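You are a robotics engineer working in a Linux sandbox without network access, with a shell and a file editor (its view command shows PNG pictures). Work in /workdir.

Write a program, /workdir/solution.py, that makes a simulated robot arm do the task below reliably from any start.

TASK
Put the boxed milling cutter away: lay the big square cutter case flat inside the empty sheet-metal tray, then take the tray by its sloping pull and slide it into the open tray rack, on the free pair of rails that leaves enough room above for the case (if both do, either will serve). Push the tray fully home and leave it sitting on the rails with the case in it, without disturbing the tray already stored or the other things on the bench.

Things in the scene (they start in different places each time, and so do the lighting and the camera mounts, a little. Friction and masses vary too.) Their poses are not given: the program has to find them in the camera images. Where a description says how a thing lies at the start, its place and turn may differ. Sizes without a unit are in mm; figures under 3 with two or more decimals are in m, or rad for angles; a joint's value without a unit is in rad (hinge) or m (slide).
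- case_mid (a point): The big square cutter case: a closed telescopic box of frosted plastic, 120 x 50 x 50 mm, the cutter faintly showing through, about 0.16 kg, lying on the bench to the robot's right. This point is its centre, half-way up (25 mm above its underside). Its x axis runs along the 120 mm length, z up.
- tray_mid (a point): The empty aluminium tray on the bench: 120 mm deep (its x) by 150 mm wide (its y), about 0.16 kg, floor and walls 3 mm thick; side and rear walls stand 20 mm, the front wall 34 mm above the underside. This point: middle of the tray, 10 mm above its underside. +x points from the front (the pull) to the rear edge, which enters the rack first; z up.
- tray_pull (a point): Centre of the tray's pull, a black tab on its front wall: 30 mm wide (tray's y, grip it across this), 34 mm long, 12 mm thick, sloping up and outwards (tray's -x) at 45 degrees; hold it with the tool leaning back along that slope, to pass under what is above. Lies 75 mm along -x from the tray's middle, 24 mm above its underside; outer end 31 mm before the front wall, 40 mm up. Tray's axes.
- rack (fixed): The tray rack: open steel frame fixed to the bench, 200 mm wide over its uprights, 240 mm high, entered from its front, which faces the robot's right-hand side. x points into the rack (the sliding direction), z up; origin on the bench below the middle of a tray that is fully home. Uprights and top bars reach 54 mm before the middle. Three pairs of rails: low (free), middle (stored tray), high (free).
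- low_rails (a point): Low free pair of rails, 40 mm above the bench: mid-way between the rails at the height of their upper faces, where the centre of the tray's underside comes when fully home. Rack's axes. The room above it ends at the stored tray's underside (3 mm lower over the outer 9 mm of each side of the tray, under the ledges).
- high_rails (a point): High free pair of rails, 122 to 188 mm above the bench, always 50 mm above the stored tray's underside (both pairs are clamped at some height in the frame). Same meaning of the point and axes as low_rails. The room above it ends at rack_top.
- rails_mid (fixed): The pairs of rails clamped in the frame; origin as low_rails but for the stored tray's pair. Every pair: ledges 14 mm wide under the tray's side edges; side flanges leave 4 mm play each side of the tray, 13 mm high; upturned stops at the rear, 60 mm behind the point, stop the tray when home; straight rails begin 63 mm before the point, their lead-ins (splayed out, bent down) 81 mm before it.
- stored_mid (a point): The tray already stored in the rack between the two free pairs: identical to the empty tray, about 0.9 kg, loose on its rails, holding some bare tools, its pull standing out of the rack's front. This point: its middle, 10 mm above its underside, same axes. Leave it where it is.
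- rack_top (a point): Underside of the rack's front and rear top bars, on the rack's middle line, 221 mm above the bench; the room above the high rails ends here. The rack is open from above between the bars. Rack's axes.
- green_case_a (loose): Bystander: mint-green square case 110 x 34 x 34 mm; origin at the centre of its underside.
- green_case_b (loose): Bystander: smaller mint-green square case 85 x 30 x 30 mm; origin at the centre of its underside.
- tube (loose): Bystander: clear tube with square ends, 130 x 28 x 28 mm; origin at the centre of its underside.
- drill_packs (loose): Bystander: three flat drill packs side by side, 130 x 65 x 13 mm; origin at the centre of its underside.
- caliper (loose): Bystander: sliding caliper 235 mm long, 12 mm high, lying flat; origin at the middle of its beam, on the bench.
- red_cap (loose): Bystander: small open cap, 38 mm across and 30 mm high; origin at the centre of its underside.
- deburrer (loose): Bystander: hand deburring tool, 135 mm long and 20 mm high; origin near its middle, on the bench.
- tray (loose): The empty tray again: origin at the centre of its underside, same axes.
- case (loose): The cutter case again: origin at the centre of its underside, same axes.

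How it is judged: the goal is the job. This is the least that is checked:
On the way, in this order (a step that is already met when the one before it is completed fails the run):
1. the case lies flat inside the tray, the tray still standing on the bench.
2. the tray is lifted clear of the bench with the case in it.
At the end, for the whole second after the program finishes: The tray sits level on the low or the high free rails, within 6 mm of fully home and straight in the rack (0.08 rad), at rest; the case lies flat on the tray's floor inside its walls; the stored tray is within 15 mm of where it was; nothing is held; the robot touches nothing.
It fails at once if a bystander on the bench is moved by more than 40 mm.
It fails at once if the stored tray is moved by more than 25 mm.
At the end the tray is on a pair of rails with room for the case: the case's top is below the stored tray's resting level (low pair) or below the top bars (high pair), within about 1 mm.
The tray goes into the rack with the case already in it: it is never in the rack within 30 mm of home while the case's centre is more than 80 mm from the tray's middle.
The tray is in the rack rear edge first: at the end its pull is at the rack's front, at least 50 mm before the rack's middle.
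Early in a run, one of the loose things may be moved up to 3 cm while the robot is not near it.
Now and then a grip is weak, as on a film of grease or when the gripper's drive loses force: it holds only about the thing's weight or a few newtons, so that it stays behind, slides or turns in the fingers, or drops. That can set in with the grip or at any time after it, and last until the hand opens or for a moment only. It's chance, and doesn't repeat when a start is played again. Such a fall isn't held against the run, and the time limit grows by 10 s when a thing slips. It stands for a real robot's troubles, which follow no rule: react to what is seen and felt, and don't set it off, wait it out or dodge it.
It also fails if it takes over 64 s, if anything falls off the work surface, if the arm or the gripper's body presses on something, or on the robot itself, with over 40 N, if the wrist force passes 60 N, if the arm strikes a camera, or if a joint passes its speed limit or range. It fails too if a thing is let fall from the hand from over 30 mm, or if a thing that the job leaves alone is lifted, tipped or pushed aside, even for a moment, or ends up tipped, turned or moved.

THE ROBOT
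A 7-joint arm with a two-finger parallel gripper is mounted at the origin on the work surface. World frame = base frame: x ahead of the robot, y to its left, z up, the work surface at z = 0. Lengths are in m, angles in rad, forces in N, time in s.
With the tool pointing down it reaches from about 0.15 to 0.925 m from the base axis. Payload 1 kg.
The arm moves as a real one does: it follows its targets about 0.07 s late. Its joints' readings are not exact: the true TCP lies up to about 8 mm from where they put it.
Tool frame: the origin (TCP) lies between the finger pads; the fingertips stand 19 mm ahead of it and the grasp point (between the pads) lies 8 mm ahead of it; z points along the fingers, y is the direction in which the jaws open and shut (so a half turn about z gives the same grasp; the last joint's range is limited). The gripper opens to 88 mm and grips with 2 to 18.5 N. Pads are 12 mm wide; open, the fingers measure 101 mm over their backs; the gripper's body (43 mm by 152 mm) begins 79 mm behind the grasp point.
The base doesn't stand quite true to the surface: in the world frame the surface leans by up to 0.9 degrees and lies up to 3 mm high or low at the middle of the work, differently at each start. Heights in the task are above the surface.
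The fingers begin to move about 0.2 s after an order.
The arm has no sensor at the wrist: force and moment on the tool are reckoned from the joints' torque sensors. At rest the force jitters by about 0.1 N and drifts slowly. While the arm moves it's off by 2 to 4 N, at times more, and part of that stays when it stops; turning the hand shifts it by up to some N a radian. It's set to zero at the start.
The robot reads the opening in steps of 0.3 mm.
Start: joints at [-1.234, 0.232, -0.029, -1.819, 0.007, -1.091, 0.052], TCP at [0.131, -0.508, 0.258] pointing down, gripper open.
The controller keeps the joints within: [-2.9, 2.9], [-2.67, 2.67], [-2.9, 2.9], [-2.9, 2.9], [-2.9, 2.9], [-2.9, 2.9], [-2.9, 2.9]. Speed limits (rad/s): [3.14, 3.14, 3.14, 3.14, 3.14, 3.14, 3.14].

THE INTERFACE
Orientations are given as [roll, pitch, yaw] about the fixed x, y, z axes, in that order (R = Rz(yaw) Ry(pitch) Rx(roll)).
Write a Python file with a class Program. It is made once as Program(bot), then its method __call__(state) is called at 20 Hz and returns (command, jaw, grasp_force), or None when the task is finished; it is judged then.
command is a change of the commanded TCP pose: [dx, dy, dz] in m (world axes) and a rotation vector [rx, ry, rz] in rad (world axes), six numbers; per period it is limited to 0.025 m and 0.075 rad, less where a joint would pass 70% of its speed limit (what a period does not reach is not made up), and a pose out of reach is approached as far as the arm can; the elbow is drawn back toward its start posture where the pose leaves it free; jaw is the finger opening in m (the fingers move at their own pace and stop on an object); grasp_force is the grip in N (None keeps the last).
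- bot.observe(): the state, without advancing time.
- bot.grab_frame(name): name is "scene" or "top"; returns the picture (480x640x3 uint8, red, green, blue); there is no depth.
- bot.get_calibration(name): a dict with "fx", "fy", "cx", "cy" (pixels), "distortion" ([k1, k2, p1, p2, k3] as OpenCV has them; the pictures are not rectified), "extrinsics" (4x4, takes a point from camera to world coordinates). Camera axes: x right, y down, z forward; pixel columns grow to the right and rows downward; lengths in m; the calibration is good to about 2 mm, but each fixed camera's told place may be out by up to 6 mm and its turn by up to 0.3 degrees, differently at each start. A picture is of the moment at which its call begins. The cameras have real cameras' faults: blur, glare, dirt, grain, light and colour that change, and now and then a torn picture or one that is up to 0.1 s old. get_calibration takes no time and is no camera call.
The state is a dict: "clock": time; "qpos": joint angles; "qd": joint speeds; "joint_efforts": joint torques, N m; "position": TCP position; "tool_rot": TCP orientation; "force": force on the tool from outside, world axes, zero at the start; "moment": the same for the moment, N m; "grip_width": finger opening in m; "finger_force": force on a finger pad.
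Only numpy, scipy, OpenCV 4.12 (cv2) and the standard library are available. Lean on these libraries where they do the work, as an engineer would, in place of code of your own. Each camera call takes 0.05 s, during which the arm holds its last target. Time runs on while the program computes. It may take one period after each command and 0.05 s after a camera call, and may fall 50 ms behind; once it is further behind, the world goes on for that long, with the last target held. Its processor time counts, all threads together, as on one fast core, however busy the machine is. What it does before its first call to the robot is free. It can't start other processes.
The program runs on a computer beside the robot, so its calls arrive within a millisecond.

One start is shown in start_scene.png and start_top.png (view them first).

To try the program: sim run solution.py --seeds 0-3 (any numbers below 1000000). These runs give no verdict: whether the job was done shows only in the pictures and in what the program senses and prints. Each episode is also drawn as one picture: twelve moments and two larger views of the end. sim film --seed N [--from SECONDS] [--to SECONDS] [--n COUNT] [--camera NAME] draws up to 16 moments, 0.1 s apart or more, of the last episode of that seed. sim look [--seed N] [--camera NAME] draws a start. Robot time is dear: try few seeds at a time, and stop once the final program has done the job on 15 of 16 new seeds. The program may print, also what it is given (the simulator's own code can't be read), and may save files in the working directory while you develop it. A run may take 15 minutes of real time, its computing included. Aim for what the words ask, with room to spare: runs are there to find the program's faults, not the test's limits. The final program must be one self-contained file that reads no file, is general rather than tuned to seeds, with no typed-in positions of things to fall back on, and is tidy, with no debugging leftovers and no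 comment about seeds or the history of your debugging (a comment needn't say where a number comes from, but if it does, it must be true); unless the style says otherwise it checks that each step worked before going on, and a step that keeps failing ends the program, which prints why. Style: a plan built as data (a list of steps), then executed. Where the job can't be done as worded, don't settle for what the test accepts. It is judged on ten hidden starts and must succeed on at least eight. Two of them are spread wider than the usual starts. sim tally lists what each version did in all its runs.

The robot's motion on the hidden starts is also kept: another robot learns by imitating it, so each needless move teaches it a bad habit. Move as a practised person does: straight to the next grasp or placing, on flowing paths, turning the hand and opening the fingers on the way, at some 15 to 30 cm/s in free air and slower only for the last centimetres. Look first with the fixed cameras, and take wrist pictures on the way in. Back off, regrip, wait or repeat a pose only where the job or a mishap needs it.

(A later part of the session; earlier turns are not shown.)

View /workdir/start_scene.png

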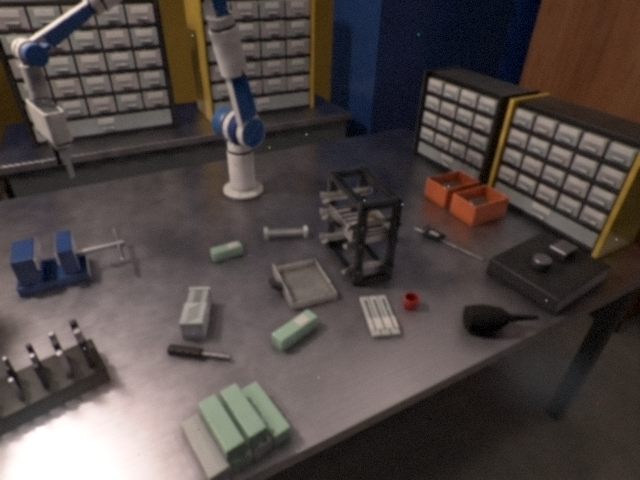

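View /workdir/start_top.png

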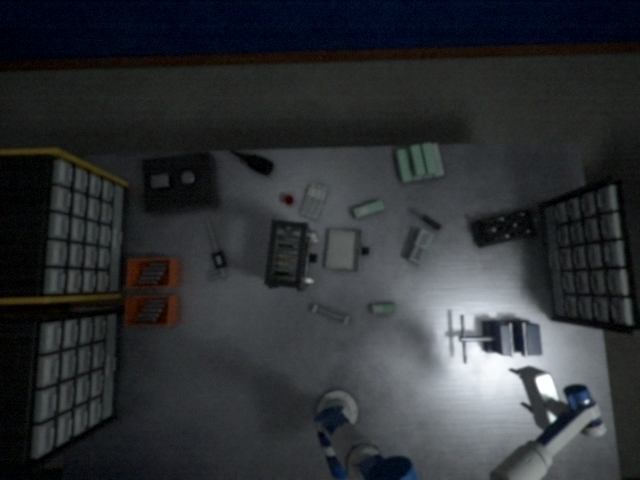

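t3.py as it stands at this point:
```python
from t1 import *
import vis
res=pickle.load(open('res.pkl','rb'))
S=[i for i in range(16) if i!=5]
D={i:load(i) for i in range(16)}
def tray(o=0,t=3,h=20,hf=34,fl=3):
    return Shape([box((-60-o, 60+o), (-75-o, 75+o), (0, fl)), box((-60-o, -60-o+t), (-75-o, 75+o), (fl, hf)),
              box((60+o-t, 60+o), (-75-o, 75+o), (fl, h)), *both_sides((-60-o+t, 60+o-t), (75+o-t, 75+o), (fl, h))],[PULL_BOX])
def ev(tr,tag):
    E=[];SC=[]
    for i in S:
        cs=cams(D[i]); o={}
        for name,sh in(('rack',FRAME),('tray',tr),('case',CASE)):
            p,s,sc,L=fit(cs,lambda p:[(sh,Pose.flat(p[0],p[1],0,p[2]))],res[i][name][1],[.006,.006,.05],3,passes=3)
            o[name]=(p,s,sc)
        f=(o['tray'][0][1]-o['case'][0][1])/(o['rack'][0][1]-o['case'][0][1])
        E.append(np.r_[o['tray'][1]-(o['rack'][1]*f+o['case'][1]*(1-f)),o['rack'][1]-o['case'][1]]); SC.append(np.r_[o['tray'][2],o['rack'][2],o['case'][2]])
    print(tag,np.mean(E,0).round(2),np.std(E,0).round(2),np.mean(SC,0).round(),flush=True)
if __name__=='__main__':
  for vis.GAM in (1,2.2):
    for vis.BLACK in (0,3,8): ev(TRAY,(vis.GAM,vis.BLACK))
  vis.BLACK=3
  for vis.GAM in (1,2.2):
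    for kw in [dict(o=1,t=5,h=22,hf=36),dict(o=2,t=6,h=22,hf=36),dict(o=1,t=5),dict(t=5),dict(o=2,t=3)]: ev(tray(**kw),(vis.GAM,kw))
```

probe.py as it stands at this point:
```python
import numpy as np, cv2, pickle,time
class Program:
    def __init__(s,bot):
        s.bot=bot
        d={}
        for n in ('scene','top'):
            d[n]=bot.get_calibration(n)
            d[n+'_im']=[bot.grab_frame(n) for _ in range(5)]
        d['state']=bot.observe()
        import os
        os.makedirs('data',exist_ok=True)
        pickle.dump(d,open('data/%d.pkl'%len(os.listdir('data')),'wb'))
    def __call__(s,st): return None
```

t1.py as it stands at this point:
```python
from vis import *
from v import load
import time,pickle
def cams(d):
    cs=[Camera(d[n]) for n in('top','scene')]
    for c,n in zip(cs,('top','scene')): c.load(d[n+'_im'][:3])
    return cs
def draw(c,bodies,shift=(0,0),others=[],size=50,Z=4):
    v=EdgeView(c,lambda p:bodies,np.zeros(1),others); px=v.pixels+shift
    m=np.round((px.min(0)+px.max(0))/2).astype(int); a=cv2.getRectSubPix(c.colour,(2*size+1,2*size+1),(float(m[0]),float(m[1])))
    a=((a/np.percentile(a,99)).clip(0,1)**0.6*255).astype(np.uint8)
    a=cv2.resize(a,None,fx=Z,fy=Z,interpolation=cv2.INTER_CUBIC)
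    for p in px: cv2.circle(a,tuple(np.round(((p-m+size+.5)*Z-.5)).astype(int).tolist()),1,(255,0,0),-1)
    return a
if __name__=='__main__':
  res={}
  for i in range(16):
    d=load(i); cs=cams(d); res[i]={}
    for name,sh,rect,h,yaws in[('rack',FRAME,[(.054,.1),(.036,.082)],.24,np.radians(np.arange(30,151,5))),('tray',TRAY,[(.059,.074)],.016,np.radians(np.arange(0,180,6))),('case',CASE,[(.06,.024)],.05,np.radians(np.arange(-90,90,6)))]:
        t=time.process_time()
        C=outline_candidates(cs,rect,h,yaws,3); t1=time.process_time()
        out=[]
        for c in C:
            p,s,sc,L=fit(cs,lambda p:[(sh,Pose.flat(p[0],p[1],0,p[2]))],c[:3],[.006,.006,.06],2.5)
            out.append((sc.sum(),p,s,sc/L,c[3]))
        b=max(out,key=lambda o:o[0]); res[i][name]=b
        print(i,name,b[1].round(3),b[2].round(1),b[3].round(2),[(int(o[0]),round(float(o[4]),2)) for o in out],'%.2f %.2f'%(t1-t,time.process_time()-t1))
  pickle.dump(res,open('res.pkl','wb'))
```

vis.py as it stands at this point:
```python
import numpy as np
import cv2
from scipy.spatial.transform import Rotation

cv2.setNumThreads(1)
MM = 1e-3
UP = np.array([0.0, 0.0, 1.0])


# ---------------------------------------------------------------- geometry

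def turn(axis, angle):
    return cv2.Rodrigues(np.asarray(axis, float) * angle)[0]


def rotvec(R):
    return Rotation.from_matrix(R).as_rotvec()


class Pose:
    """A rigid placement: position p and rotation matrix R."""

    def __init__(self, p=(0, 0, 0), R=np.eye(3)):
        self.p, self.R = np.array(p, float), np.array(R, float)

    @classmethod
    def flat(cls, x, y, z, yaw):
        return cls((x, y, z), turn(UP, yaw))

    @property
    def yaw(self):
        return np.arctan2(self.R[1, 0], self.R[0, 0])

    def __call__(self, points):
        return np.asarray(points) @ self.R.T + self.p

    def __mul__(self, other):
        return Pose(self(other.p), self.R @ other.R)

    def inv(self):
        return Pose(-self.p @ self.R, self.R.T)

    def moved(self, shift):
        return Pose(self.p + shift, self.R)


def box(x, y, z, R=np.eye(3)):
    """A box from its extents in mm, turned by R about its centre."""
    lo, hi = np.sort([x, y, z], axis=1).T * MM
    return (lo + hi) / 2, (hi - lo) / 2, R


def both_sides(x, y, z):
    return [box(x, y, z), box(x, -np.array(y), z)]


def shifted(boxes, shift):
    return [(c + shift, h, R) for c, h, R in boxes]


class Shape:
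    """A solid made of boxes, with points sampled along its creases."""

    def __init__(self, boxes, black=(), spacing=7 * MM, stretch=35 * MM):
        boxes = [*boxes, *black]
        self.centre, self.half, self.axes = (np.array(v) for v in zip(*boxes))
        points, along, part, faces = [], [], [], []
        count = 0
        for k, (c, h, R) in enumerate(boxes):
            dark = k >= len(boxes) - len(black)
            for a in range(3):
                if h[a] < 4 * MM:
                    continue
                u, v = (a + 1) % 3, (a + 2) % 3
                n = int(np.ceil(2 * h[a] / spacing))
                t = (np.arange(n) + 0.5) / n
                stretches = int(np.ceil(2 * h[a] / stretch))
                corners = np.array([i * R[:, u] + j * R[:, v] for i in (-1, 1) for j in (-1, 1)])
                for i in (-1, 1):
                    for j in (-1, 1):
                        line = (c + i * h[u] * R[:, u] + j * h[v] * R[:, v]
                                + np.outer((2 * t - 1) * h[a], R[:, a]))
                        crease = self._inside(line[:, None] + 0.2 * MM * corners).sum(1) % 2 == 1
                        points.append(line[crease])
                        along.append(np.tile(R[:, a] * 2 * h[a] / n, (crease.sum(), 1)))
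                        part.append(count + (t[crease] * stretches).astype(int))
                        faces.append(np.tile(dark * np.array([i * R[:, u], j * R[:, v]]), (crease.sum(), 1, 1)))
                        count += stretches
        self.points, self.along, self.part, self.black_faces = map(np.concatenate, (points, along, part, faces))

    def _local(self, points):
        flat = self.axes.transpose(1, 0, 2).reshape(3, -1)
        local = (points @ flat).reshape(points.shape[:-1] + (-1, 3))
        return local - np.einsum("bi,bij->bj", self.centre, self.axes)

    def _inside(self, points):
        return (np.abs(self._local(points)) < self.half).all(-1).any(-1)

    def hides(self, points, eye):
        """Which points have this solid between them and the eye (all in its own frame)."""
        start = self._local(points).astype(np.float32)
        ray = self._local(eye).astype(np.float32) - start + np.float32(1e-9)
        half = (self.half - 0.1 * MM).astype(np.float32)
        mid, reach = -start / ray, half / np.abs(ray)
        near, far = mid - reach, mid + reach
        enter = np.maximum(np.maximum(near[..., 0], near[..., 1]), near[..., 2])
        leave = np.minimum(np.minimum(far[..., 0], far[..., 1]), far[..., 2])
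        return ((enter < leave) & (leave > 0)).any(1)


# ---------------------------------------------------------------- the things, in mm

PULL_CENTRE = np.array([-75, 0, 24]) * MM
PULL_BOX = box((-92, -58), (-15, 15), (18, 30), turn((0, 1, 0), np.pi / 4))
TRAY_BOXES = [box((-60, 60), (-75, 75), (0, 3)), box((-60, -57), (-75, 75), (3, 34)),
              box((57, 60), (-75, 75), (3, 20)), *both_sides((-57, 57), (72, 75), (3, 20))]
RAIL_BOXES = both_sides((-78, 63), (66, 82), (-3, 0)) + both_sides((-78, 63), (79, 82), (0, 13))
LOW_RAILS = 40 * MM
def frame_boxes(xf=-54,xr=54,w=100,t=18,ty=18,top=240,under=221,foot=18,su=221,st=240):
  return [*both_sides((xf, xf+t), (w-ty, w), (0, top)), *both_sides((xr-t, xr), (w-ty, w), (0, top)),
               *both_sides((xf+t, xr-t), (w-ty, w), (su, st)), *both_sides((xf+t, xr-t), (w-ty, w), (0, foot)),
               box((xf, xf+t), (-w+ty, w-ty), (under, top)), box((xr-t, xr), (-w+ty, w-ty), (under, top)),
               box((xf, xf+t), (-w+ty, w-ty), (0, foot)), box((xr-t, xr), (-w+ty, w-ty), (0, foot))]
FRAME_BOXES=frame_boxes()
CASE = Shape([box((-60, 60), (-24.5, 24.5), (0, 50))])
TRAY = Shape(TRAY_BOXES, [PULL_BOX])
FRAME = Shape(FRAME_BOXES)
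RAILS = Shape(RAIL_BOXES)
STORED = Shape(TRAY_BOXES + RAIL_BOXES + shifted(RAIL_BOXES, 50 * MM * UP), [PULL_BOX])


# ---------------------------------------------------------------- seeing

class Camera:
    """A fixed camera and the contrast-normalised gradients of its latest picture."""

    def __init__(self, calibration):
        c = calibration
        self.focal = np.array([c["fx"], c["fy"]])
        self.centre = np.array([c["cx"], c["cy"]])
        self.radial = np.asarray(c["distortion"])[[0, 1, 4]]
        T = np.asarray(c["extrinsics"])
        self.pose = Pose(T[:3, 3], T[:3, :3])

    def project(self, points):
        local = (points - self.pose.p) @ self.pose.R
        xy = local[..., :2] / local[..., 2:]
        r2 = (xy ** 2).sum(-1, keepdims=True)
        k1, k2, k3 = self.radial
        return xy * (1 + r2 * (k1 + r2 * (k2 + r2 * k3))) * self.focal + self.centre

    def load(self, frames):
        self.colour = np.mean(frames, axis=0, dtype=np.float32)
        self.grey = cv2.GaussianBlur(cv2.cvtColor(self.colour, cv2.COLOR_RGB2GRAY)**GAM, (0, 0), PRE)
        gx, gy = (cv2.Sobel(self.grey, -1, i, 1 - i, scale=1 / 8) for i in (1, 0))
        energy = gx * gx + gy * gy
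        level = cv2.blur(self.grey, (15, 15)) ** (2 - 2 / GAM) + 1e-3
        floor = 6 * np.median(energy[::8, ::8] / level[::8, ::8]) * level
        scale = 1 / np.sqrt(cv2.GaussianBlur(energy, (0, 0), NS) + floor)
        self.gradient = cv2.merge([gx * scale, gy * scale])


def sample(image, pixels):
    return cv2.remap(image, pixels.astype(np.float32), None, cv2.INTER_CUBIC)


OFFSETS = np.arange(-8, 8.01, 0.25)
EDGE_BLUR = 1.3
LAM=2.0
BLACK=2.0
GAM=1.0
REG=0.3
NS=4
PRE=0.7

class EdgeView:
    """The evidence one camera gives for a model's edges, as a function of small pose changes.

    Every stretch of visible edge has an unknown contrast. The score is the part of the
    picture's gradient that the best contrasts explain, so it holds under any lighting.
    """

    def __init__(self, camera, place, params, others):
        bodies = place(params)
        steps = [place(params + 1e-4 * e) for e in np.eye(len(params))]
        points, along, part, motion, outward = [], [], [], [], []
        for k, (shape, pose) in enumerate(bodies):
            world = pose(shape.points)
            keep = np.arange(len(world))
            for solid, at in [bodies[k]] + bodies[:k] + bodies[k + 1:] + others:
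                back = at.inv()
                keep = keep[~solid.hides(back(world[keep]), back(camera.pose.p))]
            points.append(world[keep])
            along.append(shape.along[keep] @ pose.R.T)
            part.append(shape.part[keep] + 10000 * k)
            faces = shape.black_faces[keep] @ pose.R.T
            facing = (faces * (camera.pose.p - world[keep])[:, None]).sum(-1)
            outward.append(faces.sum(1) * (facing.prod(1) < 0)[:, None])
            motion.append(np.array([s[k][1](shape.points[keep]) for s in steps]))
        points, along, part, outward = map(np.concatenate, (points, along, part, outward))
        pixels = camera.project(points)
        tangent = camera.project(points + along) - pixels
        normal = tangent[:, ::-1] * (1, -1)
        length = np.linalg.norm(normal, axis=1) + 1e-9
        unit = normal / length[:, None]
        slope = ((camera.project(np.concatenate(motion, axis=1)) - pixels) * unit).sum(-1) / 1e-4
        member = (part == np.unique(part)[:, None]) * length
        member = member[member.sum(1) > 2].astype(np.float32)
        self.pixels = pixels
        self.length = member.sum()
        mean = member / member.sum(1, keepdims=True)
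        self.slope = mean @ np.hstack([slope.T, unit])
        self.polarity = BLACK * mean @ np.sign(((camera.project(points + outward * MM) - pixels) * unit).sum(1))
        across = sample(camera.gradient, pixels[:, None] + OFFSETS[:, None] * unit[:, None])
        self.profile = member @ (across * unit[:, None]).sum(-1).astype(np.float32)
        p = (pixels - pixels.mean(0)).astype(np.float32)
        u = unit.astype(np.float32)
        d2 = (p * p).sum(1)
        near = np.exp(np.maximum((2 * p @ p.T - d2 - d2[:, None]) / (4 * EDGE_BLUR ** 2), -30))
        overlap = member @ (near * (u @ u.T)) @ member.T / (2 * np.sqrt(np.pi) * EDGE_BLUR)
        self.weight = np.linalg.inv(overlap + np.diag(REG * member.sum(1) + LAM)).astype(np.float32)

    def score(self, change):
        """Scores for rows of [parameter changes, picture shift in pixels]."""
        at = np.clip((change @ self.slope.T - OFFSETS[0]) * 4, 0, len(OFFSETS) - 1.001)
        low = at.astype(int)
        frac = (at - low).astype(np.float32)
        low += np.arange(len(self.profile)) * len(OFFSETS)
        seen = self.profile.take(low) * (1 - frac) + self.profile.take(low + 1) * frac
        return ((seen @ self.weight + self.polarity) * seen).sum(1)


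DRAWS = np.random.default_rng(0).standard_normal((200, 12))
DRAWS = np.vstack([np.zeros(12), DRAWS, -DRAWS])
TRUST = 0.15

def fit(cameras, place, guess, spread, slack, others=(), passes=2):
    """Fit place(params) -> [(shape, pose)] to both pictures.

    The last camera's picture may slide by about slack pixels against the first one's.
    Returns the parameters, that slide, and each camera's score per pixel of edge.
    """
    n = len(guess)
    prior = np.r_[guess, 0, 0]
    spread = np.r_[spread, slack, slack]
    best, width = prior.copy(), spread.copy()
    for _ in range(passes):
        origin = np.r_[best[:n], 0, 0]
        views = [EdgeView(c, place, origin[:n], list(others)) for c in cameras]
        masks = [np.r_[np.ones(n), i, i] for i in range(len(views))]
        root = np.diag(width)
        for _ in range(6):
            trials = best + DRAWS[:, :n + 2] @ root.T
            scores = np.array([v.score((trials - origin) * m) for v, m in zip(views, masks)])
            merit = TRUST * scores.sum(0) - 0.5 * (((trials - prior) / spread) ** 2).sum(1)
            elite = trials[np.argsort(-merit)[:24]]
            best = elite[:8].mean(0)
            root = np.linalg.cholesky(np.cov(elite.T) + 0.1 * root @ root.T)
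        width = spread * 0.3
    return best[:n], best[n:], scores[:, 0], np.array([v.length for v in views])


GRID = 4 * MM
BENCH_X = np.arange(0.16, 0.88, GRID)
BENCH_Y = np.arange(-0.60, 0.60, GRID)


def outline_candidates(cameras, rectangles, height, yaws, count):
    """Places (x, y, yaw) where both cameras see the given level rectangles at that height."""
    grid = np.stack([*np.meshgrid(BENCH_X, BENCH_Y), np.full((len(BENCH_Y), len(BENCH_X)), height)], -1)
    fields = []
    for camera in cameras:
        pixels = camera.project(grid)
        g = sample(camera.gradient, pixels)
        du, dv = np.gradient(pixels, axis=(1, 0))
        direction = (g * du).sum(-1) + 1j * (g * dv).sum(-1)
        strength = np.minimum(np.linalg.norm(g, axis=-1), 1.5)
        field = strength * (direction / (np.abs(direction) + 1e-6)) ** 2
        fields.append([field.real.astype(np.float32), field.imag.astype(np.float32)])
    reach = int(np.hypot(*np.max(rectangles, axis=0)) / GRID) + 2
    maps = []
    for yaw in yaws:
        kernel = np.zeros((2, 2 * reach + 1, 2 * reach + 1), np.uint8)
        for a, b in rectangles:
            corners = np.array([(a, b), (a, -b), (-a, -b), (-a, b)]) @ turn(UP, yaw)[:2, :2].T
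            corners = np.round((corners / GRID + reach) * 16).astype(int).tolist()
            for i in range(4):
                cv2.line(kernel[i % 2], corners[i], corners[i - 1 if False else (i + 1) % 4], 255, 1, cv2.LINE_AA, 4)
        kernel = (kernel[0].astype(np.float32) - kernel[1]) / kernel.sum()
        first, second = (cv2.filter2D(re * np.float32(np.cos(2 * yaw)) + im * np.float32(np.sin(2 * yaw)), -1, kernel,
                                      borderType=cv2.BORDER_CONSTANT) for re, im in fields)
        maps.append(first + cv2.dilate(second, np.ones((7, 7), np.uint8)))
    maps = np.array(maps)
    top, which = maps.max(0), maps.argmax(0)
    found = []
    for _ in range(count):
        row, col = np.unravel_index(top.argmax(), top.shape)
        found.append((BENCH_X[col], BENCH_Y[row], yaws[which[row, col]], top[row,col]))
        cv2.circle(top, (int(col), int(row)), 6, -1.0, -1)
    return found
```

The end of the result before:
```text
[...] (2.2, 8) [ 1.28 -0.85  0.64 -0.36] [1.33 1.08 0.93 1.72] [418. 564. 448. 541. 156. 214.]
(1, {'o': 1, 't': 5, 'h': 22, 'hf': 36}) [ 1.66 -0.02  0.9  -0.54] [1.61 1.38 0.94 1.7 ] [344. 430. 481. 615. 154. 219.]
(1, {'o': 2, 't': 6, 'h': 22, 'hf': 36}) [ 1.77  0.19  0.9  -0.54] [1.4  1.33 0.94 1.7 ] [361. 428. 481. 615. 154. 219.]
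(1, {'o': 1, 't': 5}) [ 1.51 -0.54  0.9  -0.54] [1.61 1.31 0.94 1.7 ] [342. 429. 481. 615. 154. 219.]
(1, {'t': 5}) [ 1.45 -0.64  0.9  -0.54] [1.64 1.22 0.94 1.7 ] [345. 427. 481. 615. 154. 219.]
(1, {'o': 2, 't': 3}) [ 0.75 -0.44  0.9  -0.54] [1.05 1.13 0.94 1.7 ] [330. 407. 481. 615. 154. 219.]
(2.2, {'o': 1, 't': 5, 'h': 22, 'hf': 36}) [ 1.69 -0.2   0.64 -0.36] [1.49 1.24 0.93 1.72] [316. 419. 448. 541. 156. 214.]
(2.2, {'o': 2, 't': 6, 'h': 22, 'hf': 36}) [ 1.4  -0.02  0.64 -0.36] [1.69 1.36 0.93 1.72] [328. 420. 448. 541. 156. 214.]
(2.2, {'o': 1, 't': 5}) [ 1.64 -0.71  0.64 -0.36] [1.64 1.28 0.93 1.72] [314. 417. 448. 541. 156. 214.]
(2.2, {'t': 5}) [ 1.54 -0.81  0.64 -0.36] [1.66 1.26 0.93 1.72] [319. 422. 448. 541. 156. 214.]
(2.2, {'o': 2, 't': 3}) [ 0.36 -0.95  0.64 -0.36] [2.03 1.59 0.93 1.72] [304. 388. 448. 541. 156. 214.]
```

```bash
cd /workdir; export OMP_NUM_THREADS=1 OPENBLAS_NUM_THREADS=1
cat > t4.py <<'E'
from t3 import *
vis.BLACK=3
PULL=Shape([],[PULL_BOX]); BODY=Shape(TRAY_BOXES)
acc=[[],[]];rows=[];T=[]
for i in S:
    cs=cams(D[i]); o={}
    for name,sh in(('rack',FRAME),('case',CASE)):
        o[name]=fit(cs,lambda p:[(sh,Pose.flat(p[0],p[1],0,p[2]))],res[i][name][1],[.006,.006,.05],3,passes=3)
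    t=res[i]['tray'][1]
    f=(t[1]-o['case'][0][1])/(o['rack'][0][1]-o['case'][0][1]); sh=o['rack'][1]*f+o['case'][1]*(1-f)
    cs[1].centre=cs[1].centre+sh
    pl=lambda p:[(TRAY,Pose.flat(p[0],p[1],0,p[2]))]
    both=fit(cs,pl,t,[.006,.006,.05],.01,passes=3)[0]; P=Pose.flat(both[0],both[1],0,both[2])
    out=[]
    for k in (0,1):
        p=fit(cs[k:k+1],pl,both,[.006,.006,.05],.01,passes=3)[0]; out+=list(P.inv()([p[0],p[1],0])[:2]*1e3)+[(p[2]-both[2])*57]
    for k in (0,1):
        p=fit(cs[k:k+1],lambda p:[(PULL,P*Pose((p[0],p[1],0)))],[0,0],[.006,.006],.01,others=[(BODY,P)],passes=3)[0]; out+=list(p*1e3)
    print(i,np.round(out,1)); T.append(out)
    for k in (0,1):
        g=np.stack([*np.meshgrid(np.arange(-110,80,.25),np.arange(-95,95,.25)),np.full((760,760),20)],-1)*MM
        a=sample(cs[k].grey,cs[k].project(P(g))); acc[k].append(a/a.mean())
    if len(rows)<8: rows.append(np.hstack([cv2.resize(draw(cs[k],[(TRAY,P)],size=44 if k else 35,Z=8),(480,480),interpolation=cv2.INTER_AREA) for k in (0,1)]))
print(np.mean(T,0).round(1),np.std(T,0).round(1))
m=[np.mean(a,0) for a in acc]+[np.std(acc[0],0)]
m=[cv2.cvtColor(cv2.normalize(a,None,0,255,cv2.NORM_MINMAX).astype(np.uint8),cv2.COLOR_GRAY2BGR) for a in m]
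for a in m: cv2.rectangle(a,(200,80),(680,680),(0,0,255));cv2.rectangle(a,(76,320),(200,440),(0,0,255))
cv2.imwrite('pics/b.png',np.hstack(m))
cv2.imwrite('pics/a.png',np.hstack([np.vstack(rows[:4]),np.vstack(rows[4:])])[...,::-1])
E
python3 t4.py
```

View /workdir/pics/a.png

View /workdir/pics/b.png

```text
0 [-4.9  0.1 -0.6  0.6 -1.3  2.2  0.8  3.9  2.8  6. ]
1 [-3.4 -0.9 -0.9  0.4 -0.   0.3 -0.9  1.7  0.6  1.2]
2 [-0.9 -0.1  0.1  0.6  0.   0.   0.1 -0.9  1.6  0.6]
3 [-2.7 -3.4 -0.1  0.6  2.5  0.6 -0.  -2.7  0.4 -1.7]
4 [-3.7 -1.7 -0.9  0.7  0.8 -0.1 -2.7 -0.3 -0.6  2. ]
6 [-1.   0.2 -1.4  0.2  0.1  0.9  0.9  2.3  2.   0.4]
7 [-3.9  2.3 -2.6  0.3 -3.1  0.3  2.6  7.7  6.2  6.1]
8 [-0.9  0.9 -0.   2.  -1.9 -0.1  1.7  1.2  4.2 -2.8]
9 [-3.6 -0.  -0.7  0.8  0.  -0.1  1.8 -0.  -1.9 -0. ]
10 [-5.  -4.1 -2.4  0.7  0.  -0.1 -0.7  1.   1.8  5.8]
11 [-0.9  0.2 -0.6 -0.  -0.3 -0.1 -1.   1.7  0.1  1.3]
12 [-1.4 -2.3 -0.9  0.6  0.1 -0.   0.1 -0.9  1.8 -0.4]
13 [ 0.9  1.9 -0.   0.  -3.6 -0.1  0.   0.9  0.  -1. ]
14 [-3.7  0.9  0.1  0.7 -1.3  0.9  0.9  1.4 -0.   1.6]
15 [-3.5 -4.1  1.9  0.   2.  -0.1 -0.8 -8.1  1.4 -1.9]
[-2.6 -0.7 -0.6  0.6 -0.4  0.3  0.2  0.6  1.4  1.2] [1.7 2.  1.  0.5 1.6 0.6 1.3 3.3 1.9 2.7]
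```

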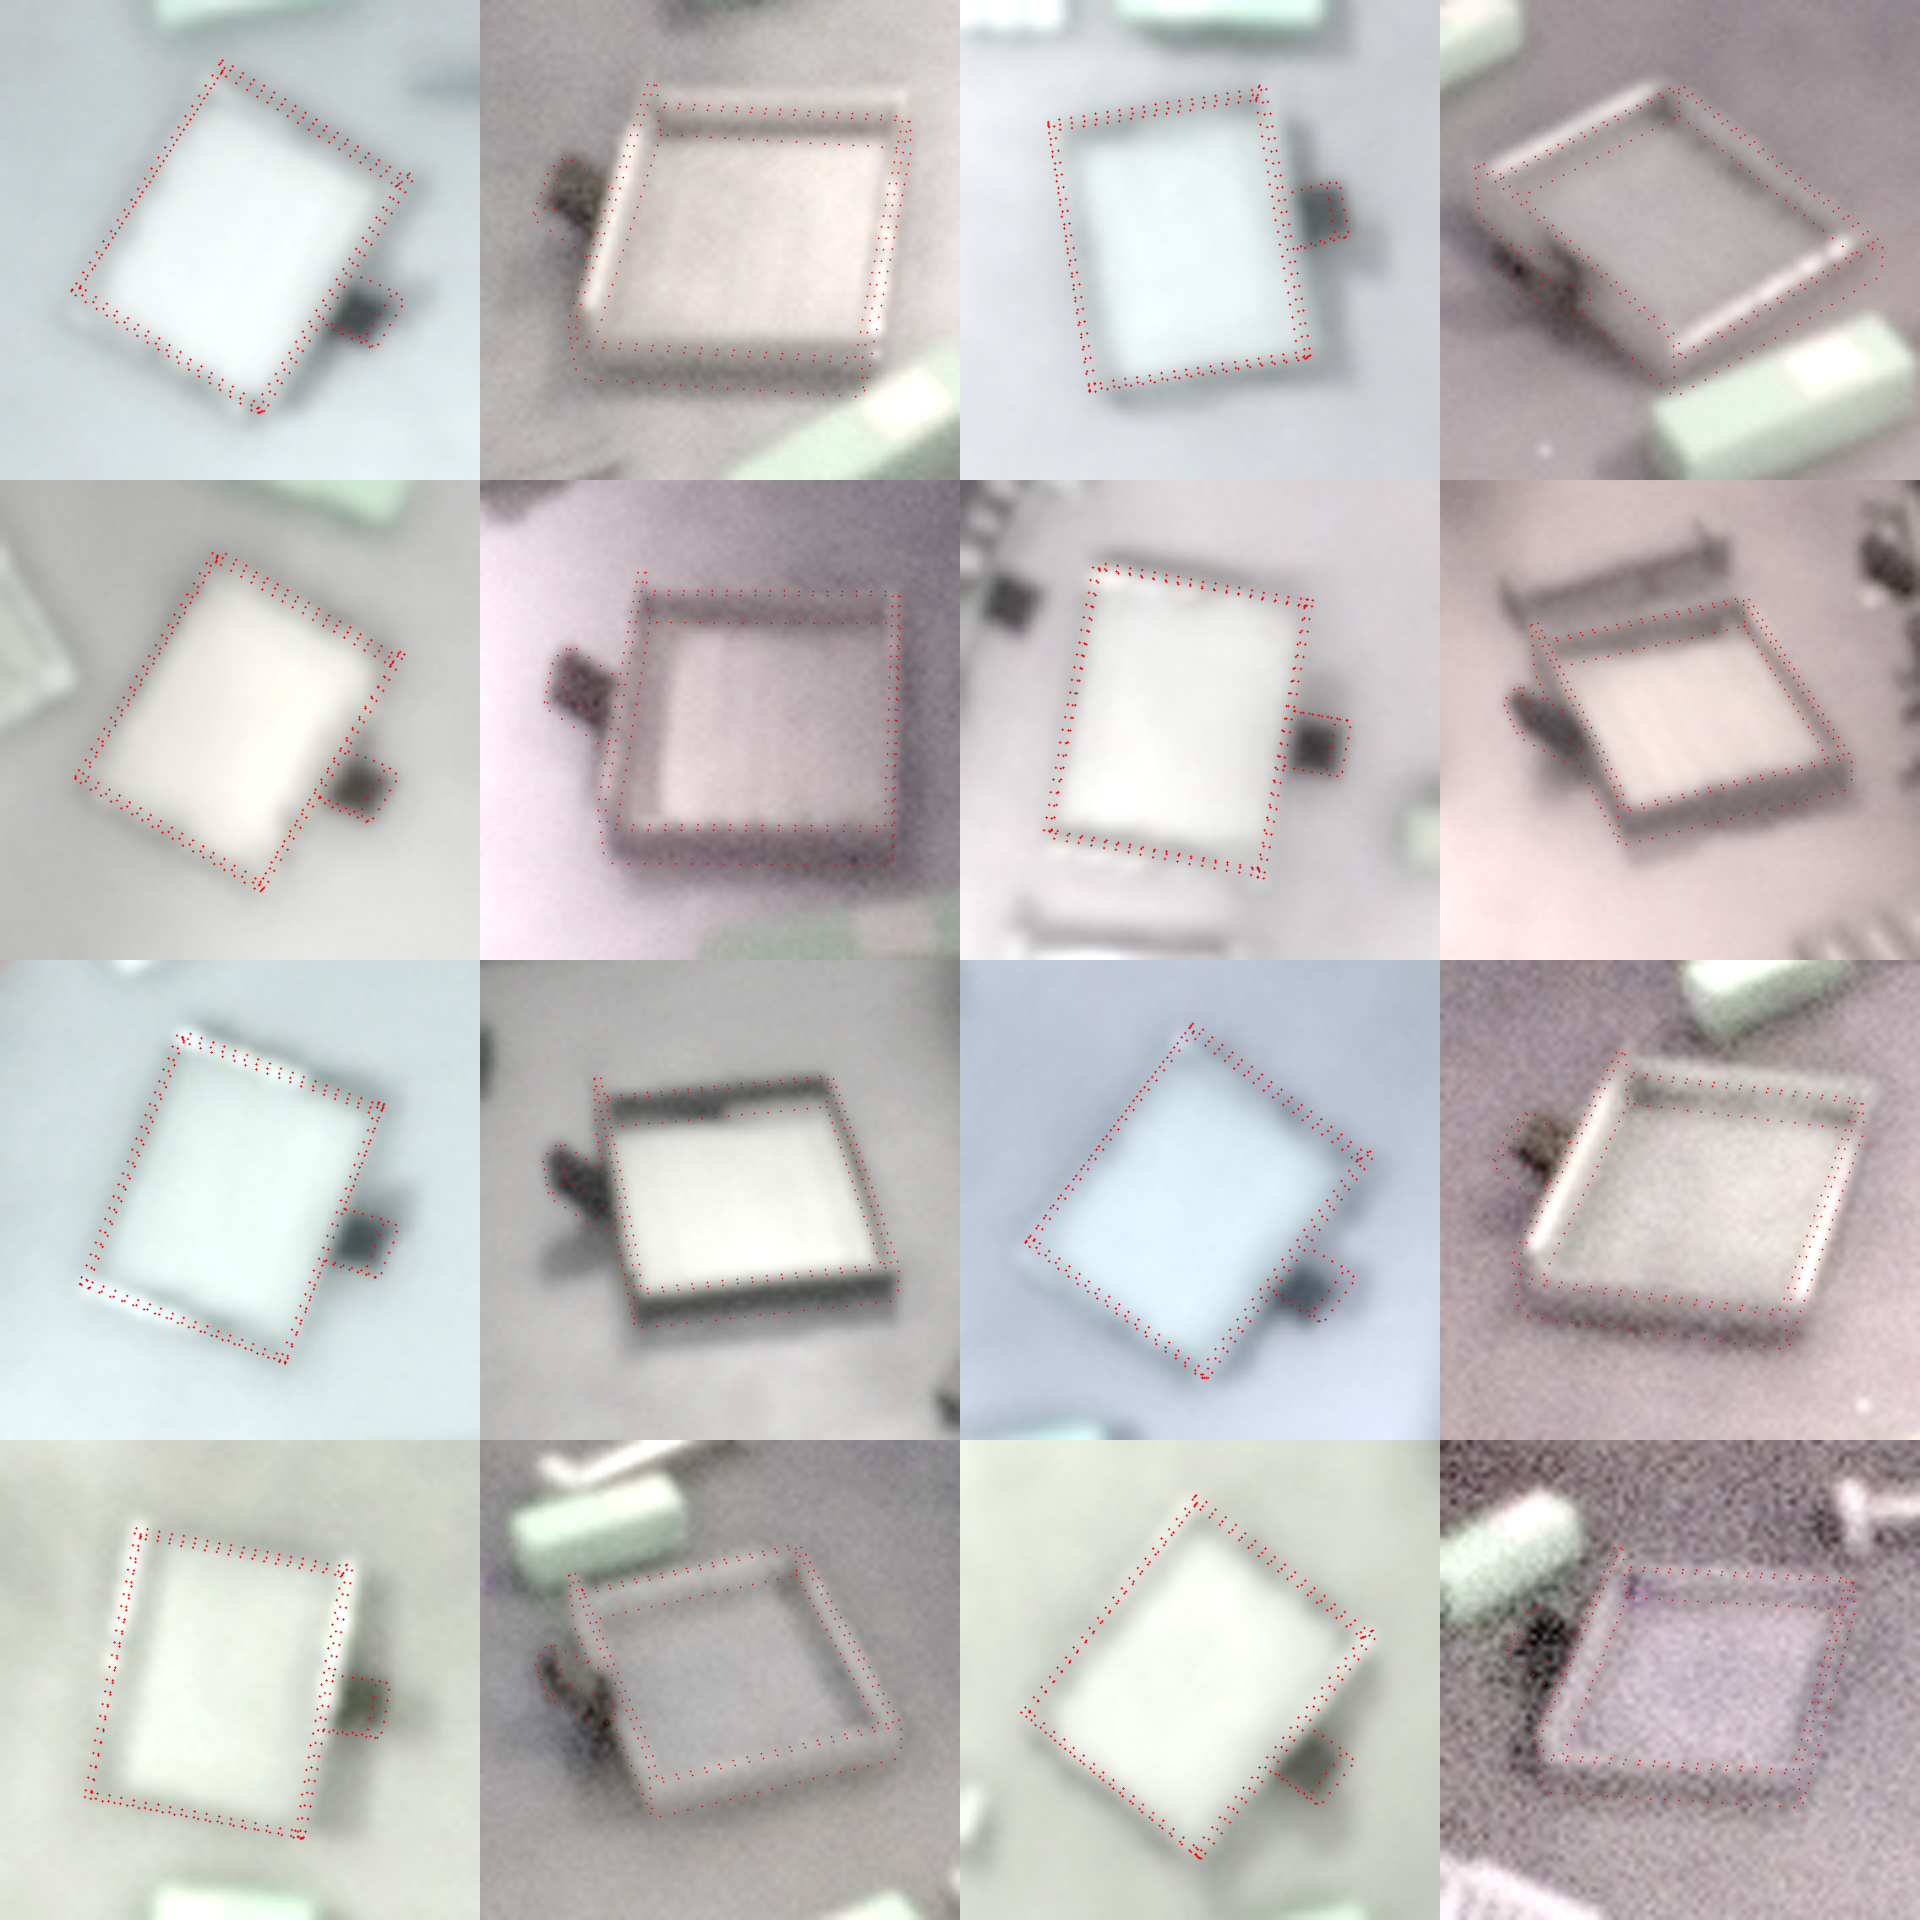

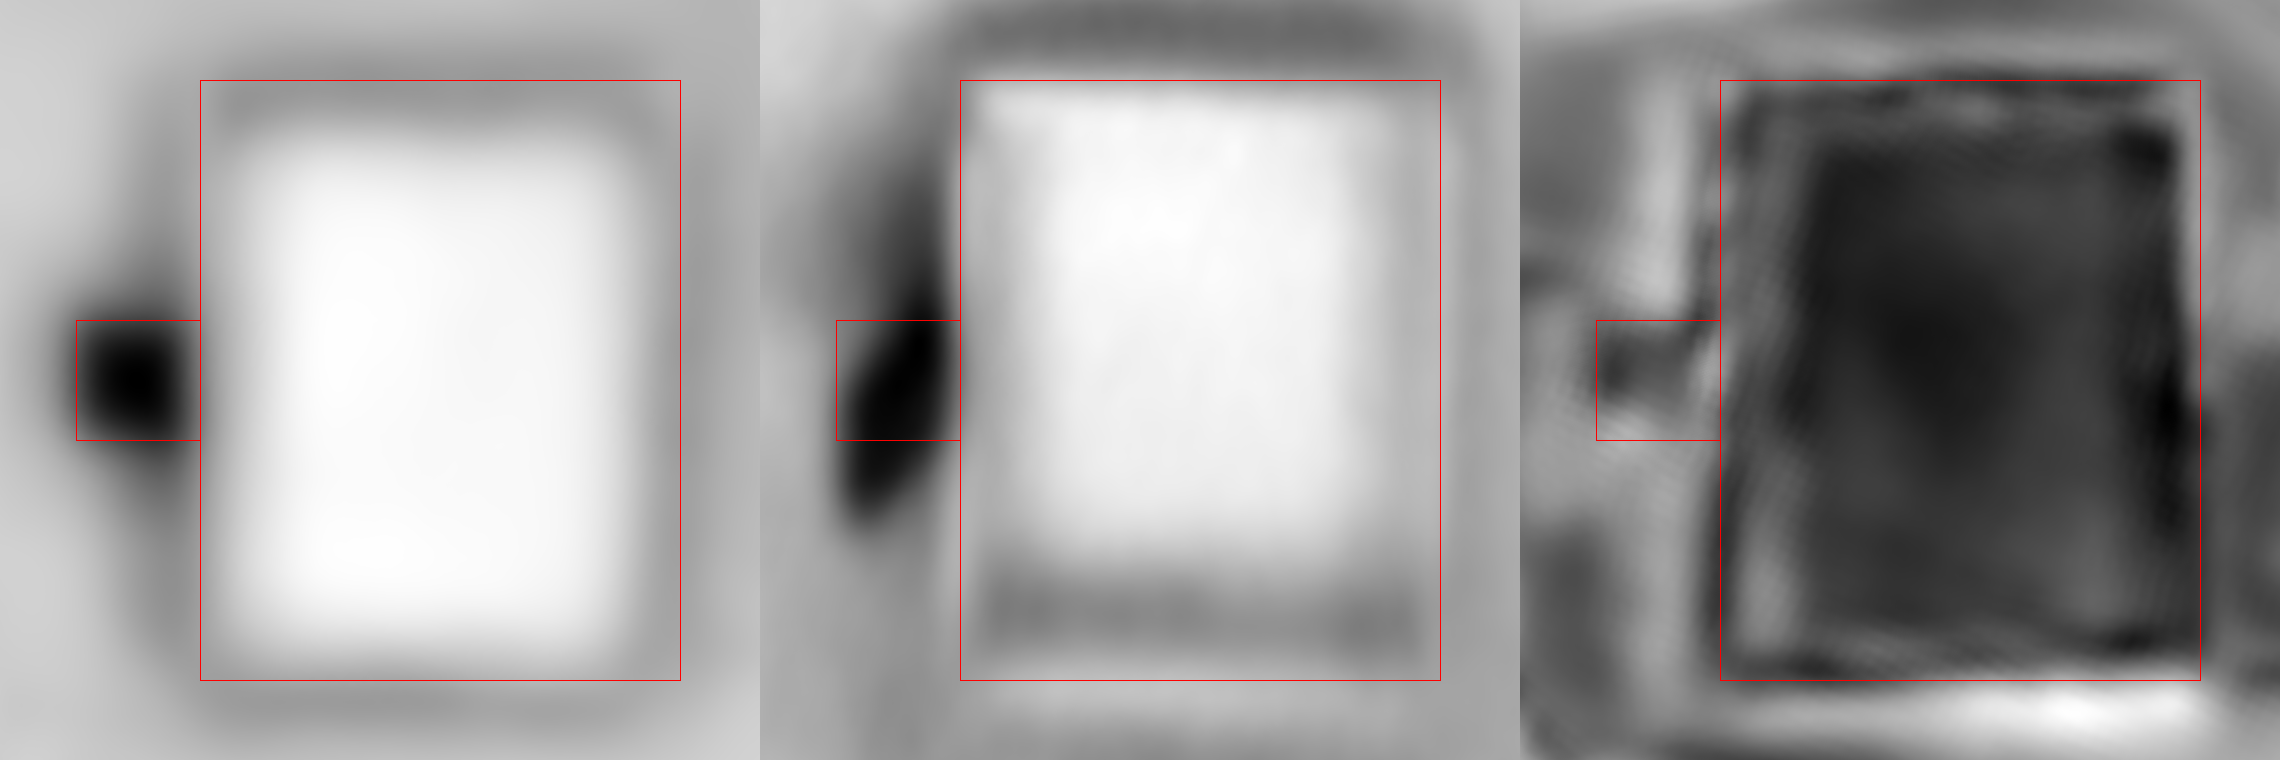

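```bash
cd /workdir; export OMP_NUM_THREADS=1 OPENBLAS_NUM_THREADS=1
sim run probe.py --seeds 16-31 | grep -c ran
sed -i 's/range(16)/range(32)/; s/b=max(out,key=lambda o:o\[0\])/b=max(out,key=lambda o:o[0]) if name=="case" else out[0]/' t1.py; python3 t1.py | awk 'NR>48 || /^5 /' | cut -c1-140
sed -i 's/OFFSETS = np.arange(-8, 8.01, 0.25)/OFFSETS = np.arange(-7, 7.01, 0.125)/; s/OFFSETS\[0\]) \* 4/OFFSETS[0]) * 8/' vis.py
cat > t5.py <<'E'
from t3 import *
from multiprocessing import Pool
S=list(range(32)); D={i:load(i) for i in S}
PULL=Shape([],[PULL_BOX])
C={};G={}
for i in S:
    cs=cams(D[i]); o={}
    for name,sh in(('rack',FRAME),('case',CASE)):
        o[name]=fit(cs,lambda p:[(sh,Pose.flat(p[0],p[1],0,p[2]))],res[i][name][1],[.006,.006,.05],3,passes=3)
    t=res[i]['tray'][1]
    f=(t[1]-o['case'][0][1])/(o['rack'][0][1]-o['case'][0][1]); G[i]=o['rack'][1]*f+o['case'][1]*(1-f)
def ev(a):
    kw,g=a
    for k,v in {**dict(BLACK=3,GAM=1,REG=.3,NS=4,PRE=.7,EDGE_BLUR=1.3),**g}.items(): setattr(vis,k,v)
    tr=tray(**kw); T=[]
    for i in S:
        cs=cams(D[i]);cs[1].centre=cs[1].centre+G[i]; t=res[i]['tray'][1]
        pl=lambda p:[(tr,Pose.flat(p[0],p[1],0,p[2]))]
        both=fit(cs,pl,t,[.006,.006,.05],.01,passes=2)[0]; P=Pose.flat(both[0],both[1],0,both[2]); out=[]
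        for k in (0,1):
            p=fit(cs[k:k+1],pl,both,[.006,.006,.05],.01,passes=2)[0]; out.append(list(P.inv()([p[0],p[1],0])[:2]*1e3)+[(p[2]-both[2])*57])
        T.append(np.subtract(*out))
    return a,np.mean(T,0).round(1),np.std(T,0).round(2)
if __name__=='__main__':
  A=[(dict(o=o,t=t,h=h,hf=h+14),{}) for o in(0,2,4) for t in(3,6,9,12) for h in(20,23)]
  A+=[(dict(o=2,t=9),g) for g in[dict(BLACK=8),dict(GAM=2.2),dict(REG=.1),dict(REG=1),dict(NS=8),dict(NS=2.5),dict(PRE=.4),dict(EDGE_BLUR=.9),dict(EDGE_BLUR=1.7)]]
  with Pool(4) as p:
    for r in p.imap(ev,A): print(*r)
E
python3 t5.py
```

```text
16
5 rack [0.456 0.218 1.399] [1.  3.6] [0.56 0.41] [(1088, 1.55), (973, 1.28), (695, 1.03)] 0.15 0.14
5 tray [ 0.486 -0.142  1.085] [2.1 1. ] [0.68 0.79] [(771, 1.69), (743, 1.6), (739, 1.34)] 0.20 0.05
5 case [ 0.76  -0.197  1.232] [0.5 6. ] [0.63 0.78] [(191, 1.4), (280, 1.23), (153, 1.15)] 0.17 0.02
16 rack [0.758 0.526 1.666] [-3.2 -0.8] [0.28 0.15] [(588, 0.96), (839, 0.93), (749, 0.7)] 0.12 0.13
16 tray [ 0.462 -0.048  1.317] [0.4 1.6] [0.62 0.84] [(743, 1.7), (742, 1.21), (404, 1.17)] 0.18 0.04
16 case [ 0.484 -0.363  0.123] [-0.4  2.7] [1.36 0.95] [(382, 2.05), (312, 1.5), (246, 1.19)] 0.15 0.02
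17 rack [0.664 0.211 1.355] [4.4 2.7] [0.49 0.31] [(1002, 1.19), (887, 0.87), (596, 0.83)] 0.12 0.14
17 tray [ 0.542 -0.013  1.072] [-0.9  2. ] [0.52 0.49] [(518, 1.62), (580, 1.24), (575, 1.15)] 0.18 0.04
17 case [ 0.406 -0.289  0.091] [ 3.7 -0.6] [0.92 1.05] [(336, 2.0), (271, 1.25), (302, 1.23)] 0.15 0.02
18 rack [0.465 0.137 1.219] [0. 2.] [0.65 0.43] [(1176, 1.24), (1007, 0.92), (879, 0.76)] 0.12 0.12
18 tray [ 0.452 -0.078  0.921] [-1.3  4.2] [0.64 0.46] [(550, 1.77), (540, 1.16), (263, 1.13)] 0.18 0.04
18 case [ 0.505 -0.43  -0.512] [-2.3  5.1] [1.05 0.87] [(374, 2.0), (312, 1.51), (373, 1.17)] 0.15 0.02
19 rack [0.593 0.169 1.084] [-2.3 -2.2] [0.49 0.49] [(1200, 1.35), (1048, 1.05), (963, 0.97)] 0.12 0.12
19 tray [ 0.59  -0.113  0.974] [-2.8 -2.7] [0.69 0.75] [(788, 1.72), (764, 1.24), (462, 1.19)] 0.18 0.05
19 case [ 0.554 -0.377  0.372] [0.1 2.7] [0.65 1.27] [(377, 2.13), (388, 1.5), (248, 1.34)] 0.16 0.02
20 rack [0.506 0.203 1.341] [ 0.9 -0.6] [0.43 0.33] [(888, 0.98), (785, 0.9), (737, 0.83)] 0.13 0.14
20 tray [ 0.509 -0.091  1.391] [0.4 0.9] [0.52 0.69] [(642, 1.74), (594, 1.42), (561, 1.39)] 0.18 0.04
20 case [ 0.381 -0.377  0.039] [ 1.3 -2.1] [0.95 1.22] [(386, 2.03), (241, 1.49), (311, 1.32)] 0.15 0.02
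21 rack [0.757 0.525 1.641] [ 0.1 -4.6] [0.25 0.2 ] [(621, 0.9), (638, 0.84), (681, 0.76)] 0.12 0.13
21 tray [ 0.556 -0.169  1.104] [-4.1  1.6] [0.52 0.55] [(587, 1.58), (647, 1.42), (546, 1.18)] 0.18 0.04
21 case [ 0.689 -0.187  1.214] [0.7 0.9] [0.65 0.78] [(219, 1.3), (266, 1.29), (244, 1.17)] 0.16 0.02
22 rack [0.589 0.284 1.078] [-2.3  0.9] [0.47 0.17] [(713, 0.96), (586, 0.73), (641, 0.66)] 0.13 0.14
22 tray [ 0.508 -0.138  1.296] [-1.7 -0.9] [0.52 0.2 ] [(381, 1.27), (361, 1.18), (306, 1.04)] 0.18 0.04
22 case [ 0.374 -0.382 -0.187] [-3.5 -3.6] [1.3  0.81] [(338, 1.96), (266, 1.49), (176, 1.37)] 0.17 0.02
23 rack [0.662 0.266 1.101] [ 2.1 -1. ] [0.47 0.43] [(1207, 1.3), (1112, 1.04), (716, 0.94)] 0.13 0.15
23 tray [ 0.528 -0.122  1.169] [ 2.7 -2.6] [0.66 0.66] [(701, 1.87), (703, 1.6), (478, 1.17)] 0.19 0.05
23 case [ 0.392 -0.355  0.077] [ 2.2 -2.3] [0.95 1.11] [(359, 1.92), (227, 1.46), (302, 1.41)] 0.16 0.02
24 rack [0.519 0.158 1.274] [-0.6  3.8] [0.51 0.45] [(1154, 1.39), (1032, 1.09), (772, 1.02)] 0.14 0.13
24 tray [ 0.634 -0.171  1.245] [0.9 4.3] [0.53 0.58] [(641, 1.5), (498, 1.18), (653, 1.18)] 0.19 0.04
24 case [ 0.341 -0.237 -0.147] [-2.6  3.8] [1.18 0.8 ] [(316, 2.23), (256, 1.72), (268, 1.28)] 0.16 0.02
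25 rack [0.636 0.101 1.214] [0.3 3.5] [0.47 0.21] [(777, 1.03), (620, 0.85), (514, 0.77)] 0.13 0.15
25 tray [0.439 0.004 1.243] [-0.4  0.5] [0.56 0.47] [(506, 1.67), (545, 1.36), (540, 1.17)] 0.20 0.04
25 case [ 0.477 -0.209  0.036] [-0.6  0.7] [0.99 0.98] [(323, 1.81), (254, 1.24), (256, 1.18)] 0.17 0.02
26 rack [0.572 0.323 1.2  ] [ 2.5 -1.5] [0.46 0.47] [(1147, 1.23), (1056, 1.02), (731, 0.97)] 0.14 0.15
26 tray [ 0.62  -0.103  0.985] [0.2 1. ] [0.67 0.61] [(698, 1.87), (585, 1.67), (698, 1.43)] 0.19 0.05
26 case [ 0.632 -0.279  0.012] [ 2.5 -0.1] [1.04 1.1 ] [(403, 1.72), (242, 1.38), (380, 1.3)] 0.17 0.02
27 rack [0.479 0.313 1.381] [2.2 1.7] [0.48 0.29] [(888, 0.89), (568, 0.83), (592, 0.65)] 0.14 0.15
27 tray [ 0.586 -0.005  0.844] [0.1 1.5] [0.44 0.83] [(706, 1.77), (664, 1.6), (700, 1.32)] 0.18 0.04
27 case [ 0.525 -0.301  0.273] [1.5 4.1] [1.   1.11] [(376, 1.85), (344, 1.47), (163, 1.22)] 0.16 0.02
28 rack [0.476 0.228 1.165] [0.8 3.7] [0.57 0.3 ] [(971, 1.02), (740, 0.88), (869, 0.83)] 0.13 0.15
28 tray [ 0.475 -0.103  0.917] [1.1 0.5] [0.53 0.6 ] [(602, 1.59), (594, 1.16), (598, 1.11)] 0.19 0.05
28 case [ 0.659 -0.243  0.539] [-1.4  1.7] [1.33 1.08] [(439, 2.16), (245, 1.27), (243, 1.26)] 0.17 0.02
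29 rack [0.613 0.334 1.318] [ 1.2 -1. ] [0.56 0.4 ] [(1129, 1.03), (790, 0.89), (1149, 0.85)] 0.14 0.15
29 tray [ 0.563 -0.071  1.257] [-3.2  3.7] [0.56 0.62] [(642, 1.68), (725, 1.32), (634, 1.08)] 0.20 0.05
29 case [ 0.42  -0.282  0.209] [1.5 1.2] [0.91 1.18] [(375, 2.04), (304, 1.37), (225, 1.23)] 0.17 0.02
30 rack [0.488 0.197 1.475] [1.9 2.3] [0.54 0.35] [(1019, 1.33), (709, 0.94), (1017, 0.91)] 0.15 0.15
30 tray [ 0.628 -0.116  1.14 ] [1.9 1.4] [0.67 0.75] [(813, 1.8), (788, 1.55), (803, 1.21)] 0.20 0.05
30 case [ 0.534 -0.305  0.279] [0.2 0.2] [0.72 1.26] [(289, 1.51), (386, 1.48), (258, 1.13)] 0.17 0.02
31 rack [0.628 0.153 1.259] [-3.4 -2.1] [0.5  0.39] [(1105, 1.42), (1026, 1.22), (809, 1.08)] 0.15 0.16
31 tray [ 0.664 -0.075  0.906] [-2.5 -1.4] [0.57 0.6 ] [(651, 1.57), (642, 1.38), (641, 1.25)] 0.21 0.05
31 case [ 0.532 -0.398  0.224] [-3.4 -1.2] [0.95 1.2 ] [(406, 1.83), (255, 1.21), (363, 1.15)] 0.17 0.02
({'o': 0, 't': 3, 'h': 20, 'hf': 34}, {}) [-3.1  0.6 -0.4] [3.36 4.22 1.71]
({'o': 0, 't': 3, 'h': 23, 'hf': 37}, {}) [-2.6  0.4 -0.4] [3.05 5.31 1.46]
({'o': 0, 't': 6, 'h': 20, 'hf': 34}, {}) [-1.5  0.9  0.3] [4.72 3.52 1.49]
({'o': 0, 't': 6, 'h': 23, 'hf': 37}, {}) [-1.7  2.1  0.6] [4.53 3.79 1.69]
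({'o': 0, 't': 9, 'h': 20, 'hf': 34}, {}) [-0.7 -0.7 -0.4] [4.57 4.33 1.68]
({'o': 0, 't': 9, 'h': 23, 'hf': 37}, {}) [-0.3  0.5  0. ] [4.14 4.91 1.56]
({'o': 0, 't': 12, 'h': 20, 'hf': 34}, {}) [ 0.5 -1.1 -0.7] [3.84 5.03 2.2 ]
({'o': 0, 't': 12, 'h': 23, 'hf': 37}, {}) [ 0.5 -1.5 -0.9] [3.83 4.76 1.64]
({'o': 2, 't': 3, 'h': 20, 'hf': 34}, {}) [-2.5 -2.3 -1.5] [3.86 4.73 1.56]
({'o': 2, 't': 3, 'h': 23, 'hf': 37}, {}) [-2.2 -1.1 -1. ] [4.14 5.12 1.63]
({'o': 2, 't': 6, 'h': 20, 'hf': 34}, {}) [-2.   0.7  0.3] [4.31 5.21 1.39]
({'o': 2, 't': 6, 'h': 23, 'hf': 37}, {}) [-3.4  2.1  0.3] [4.24 5.49 1.31]
({'o': 2, 't': 9, 'h': 20, 'hf': 34}, {}) [-1.4  0.6 -0.3] [5.29 5.41 1.84]
({'o': 2, 't': 9, 'h': 23, 'hf': 37}, {}) [-1.9  2.5 -0.1] [5.46 4.99 1.63]
({'o': 2, 't': 12, 'h': 20, 'hf': 34}, {}) [ 0.6 -0.5 -0.2] [4.52 3.68 1.62]
({'o': 2, 't': 12, 'h': 23, 'hf': 37}, {}) [-0.6  1.4 -0.2] [4.33 3.61 1.86]
({'o': 4, 't': 3, 'h': 20, 'hf': 34}, {}) [-1.4 -3.6 -1.6] [3.41 5.33 2.47]
({'o': 4, 't': 3, 'h': 23, 'hf': 37}, {}) [-1.9 -1.9 -1. ] [3.72 4.74 1.84]
({'o': 4, 't': 6, 'h': 20, 'hf': 34}, {}) [-2.9  0.3 -0.1] [3.61 5.02 1.51]
({'o': 4, 't': 6, 'h': 23, 'hf': 37}, {}) [-3.4  1.7  0.3] [4.16 5.03 1.24]
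({'o': 4, 't': 9, 'h': 20, 'hf': 34}, {}) [-2.6  1.  -0.4] [4.18 5.01 1.69]
({'o': 4, 't': 9, 'h': 23, 'hf': 37}, {}) [-3.8  3.  -0.1] [4.56 5.29 1.52]
({'o': 4, 't': 12, 'h': 20, 'hf': 34}, {}) [-1.5  1.4 -0.5] [5.47 4.45 1.72]
({'o': 4, 't': 12, 'h': 23, 'hf': 37}, {}) [-1.6  3.2 -0.1] [5.56 4.89 1.75]
({'o': 2, 't': 9}, {'BLACK': 8}) [-0.8  0.4  0.2] [4.22 4.14 1.81]
({'o': 2, 't': 9}, {'GAM': 2.2}) [-1.5  0.8  0.3] [5.2  4.51 1.45]
({'o': 2, 't': 9}, {'REG': 0.1}) [-1.7  0.7 -0.3] [5.58 5.43 1.76]
({'o': 2, 't': 9}, {'REG': 1}) [-1.2  0.1 -0.2] [4.7  5.23 1.75]
({'o': 2, 't': 9}, {'NS': 8}) [-1.8  0.6 -0.3] [5.6  5.51 1.82]
({'o': 2, 't': 9}, {'NS': 2.5}) [-0.4  0.8 -0.3] [4.46 4.48 1.76]
({'o': 2, 't': 9}, {'PRE': 0.4}) [-0.8  0.3 -0.4] [4.45 5.26 1.73]
({'o': 2, 't': 9}, {'EDGE_BLUR': 0.9}) [-2.1  0.9 -0.1] [5.48 4.09 1.7 ]
({'o': 2, 't': 9}, {'EDGE_BLUR': 1.7}) [-1.2  1.2 -0.3] [5.49 4.49 1.71]
```

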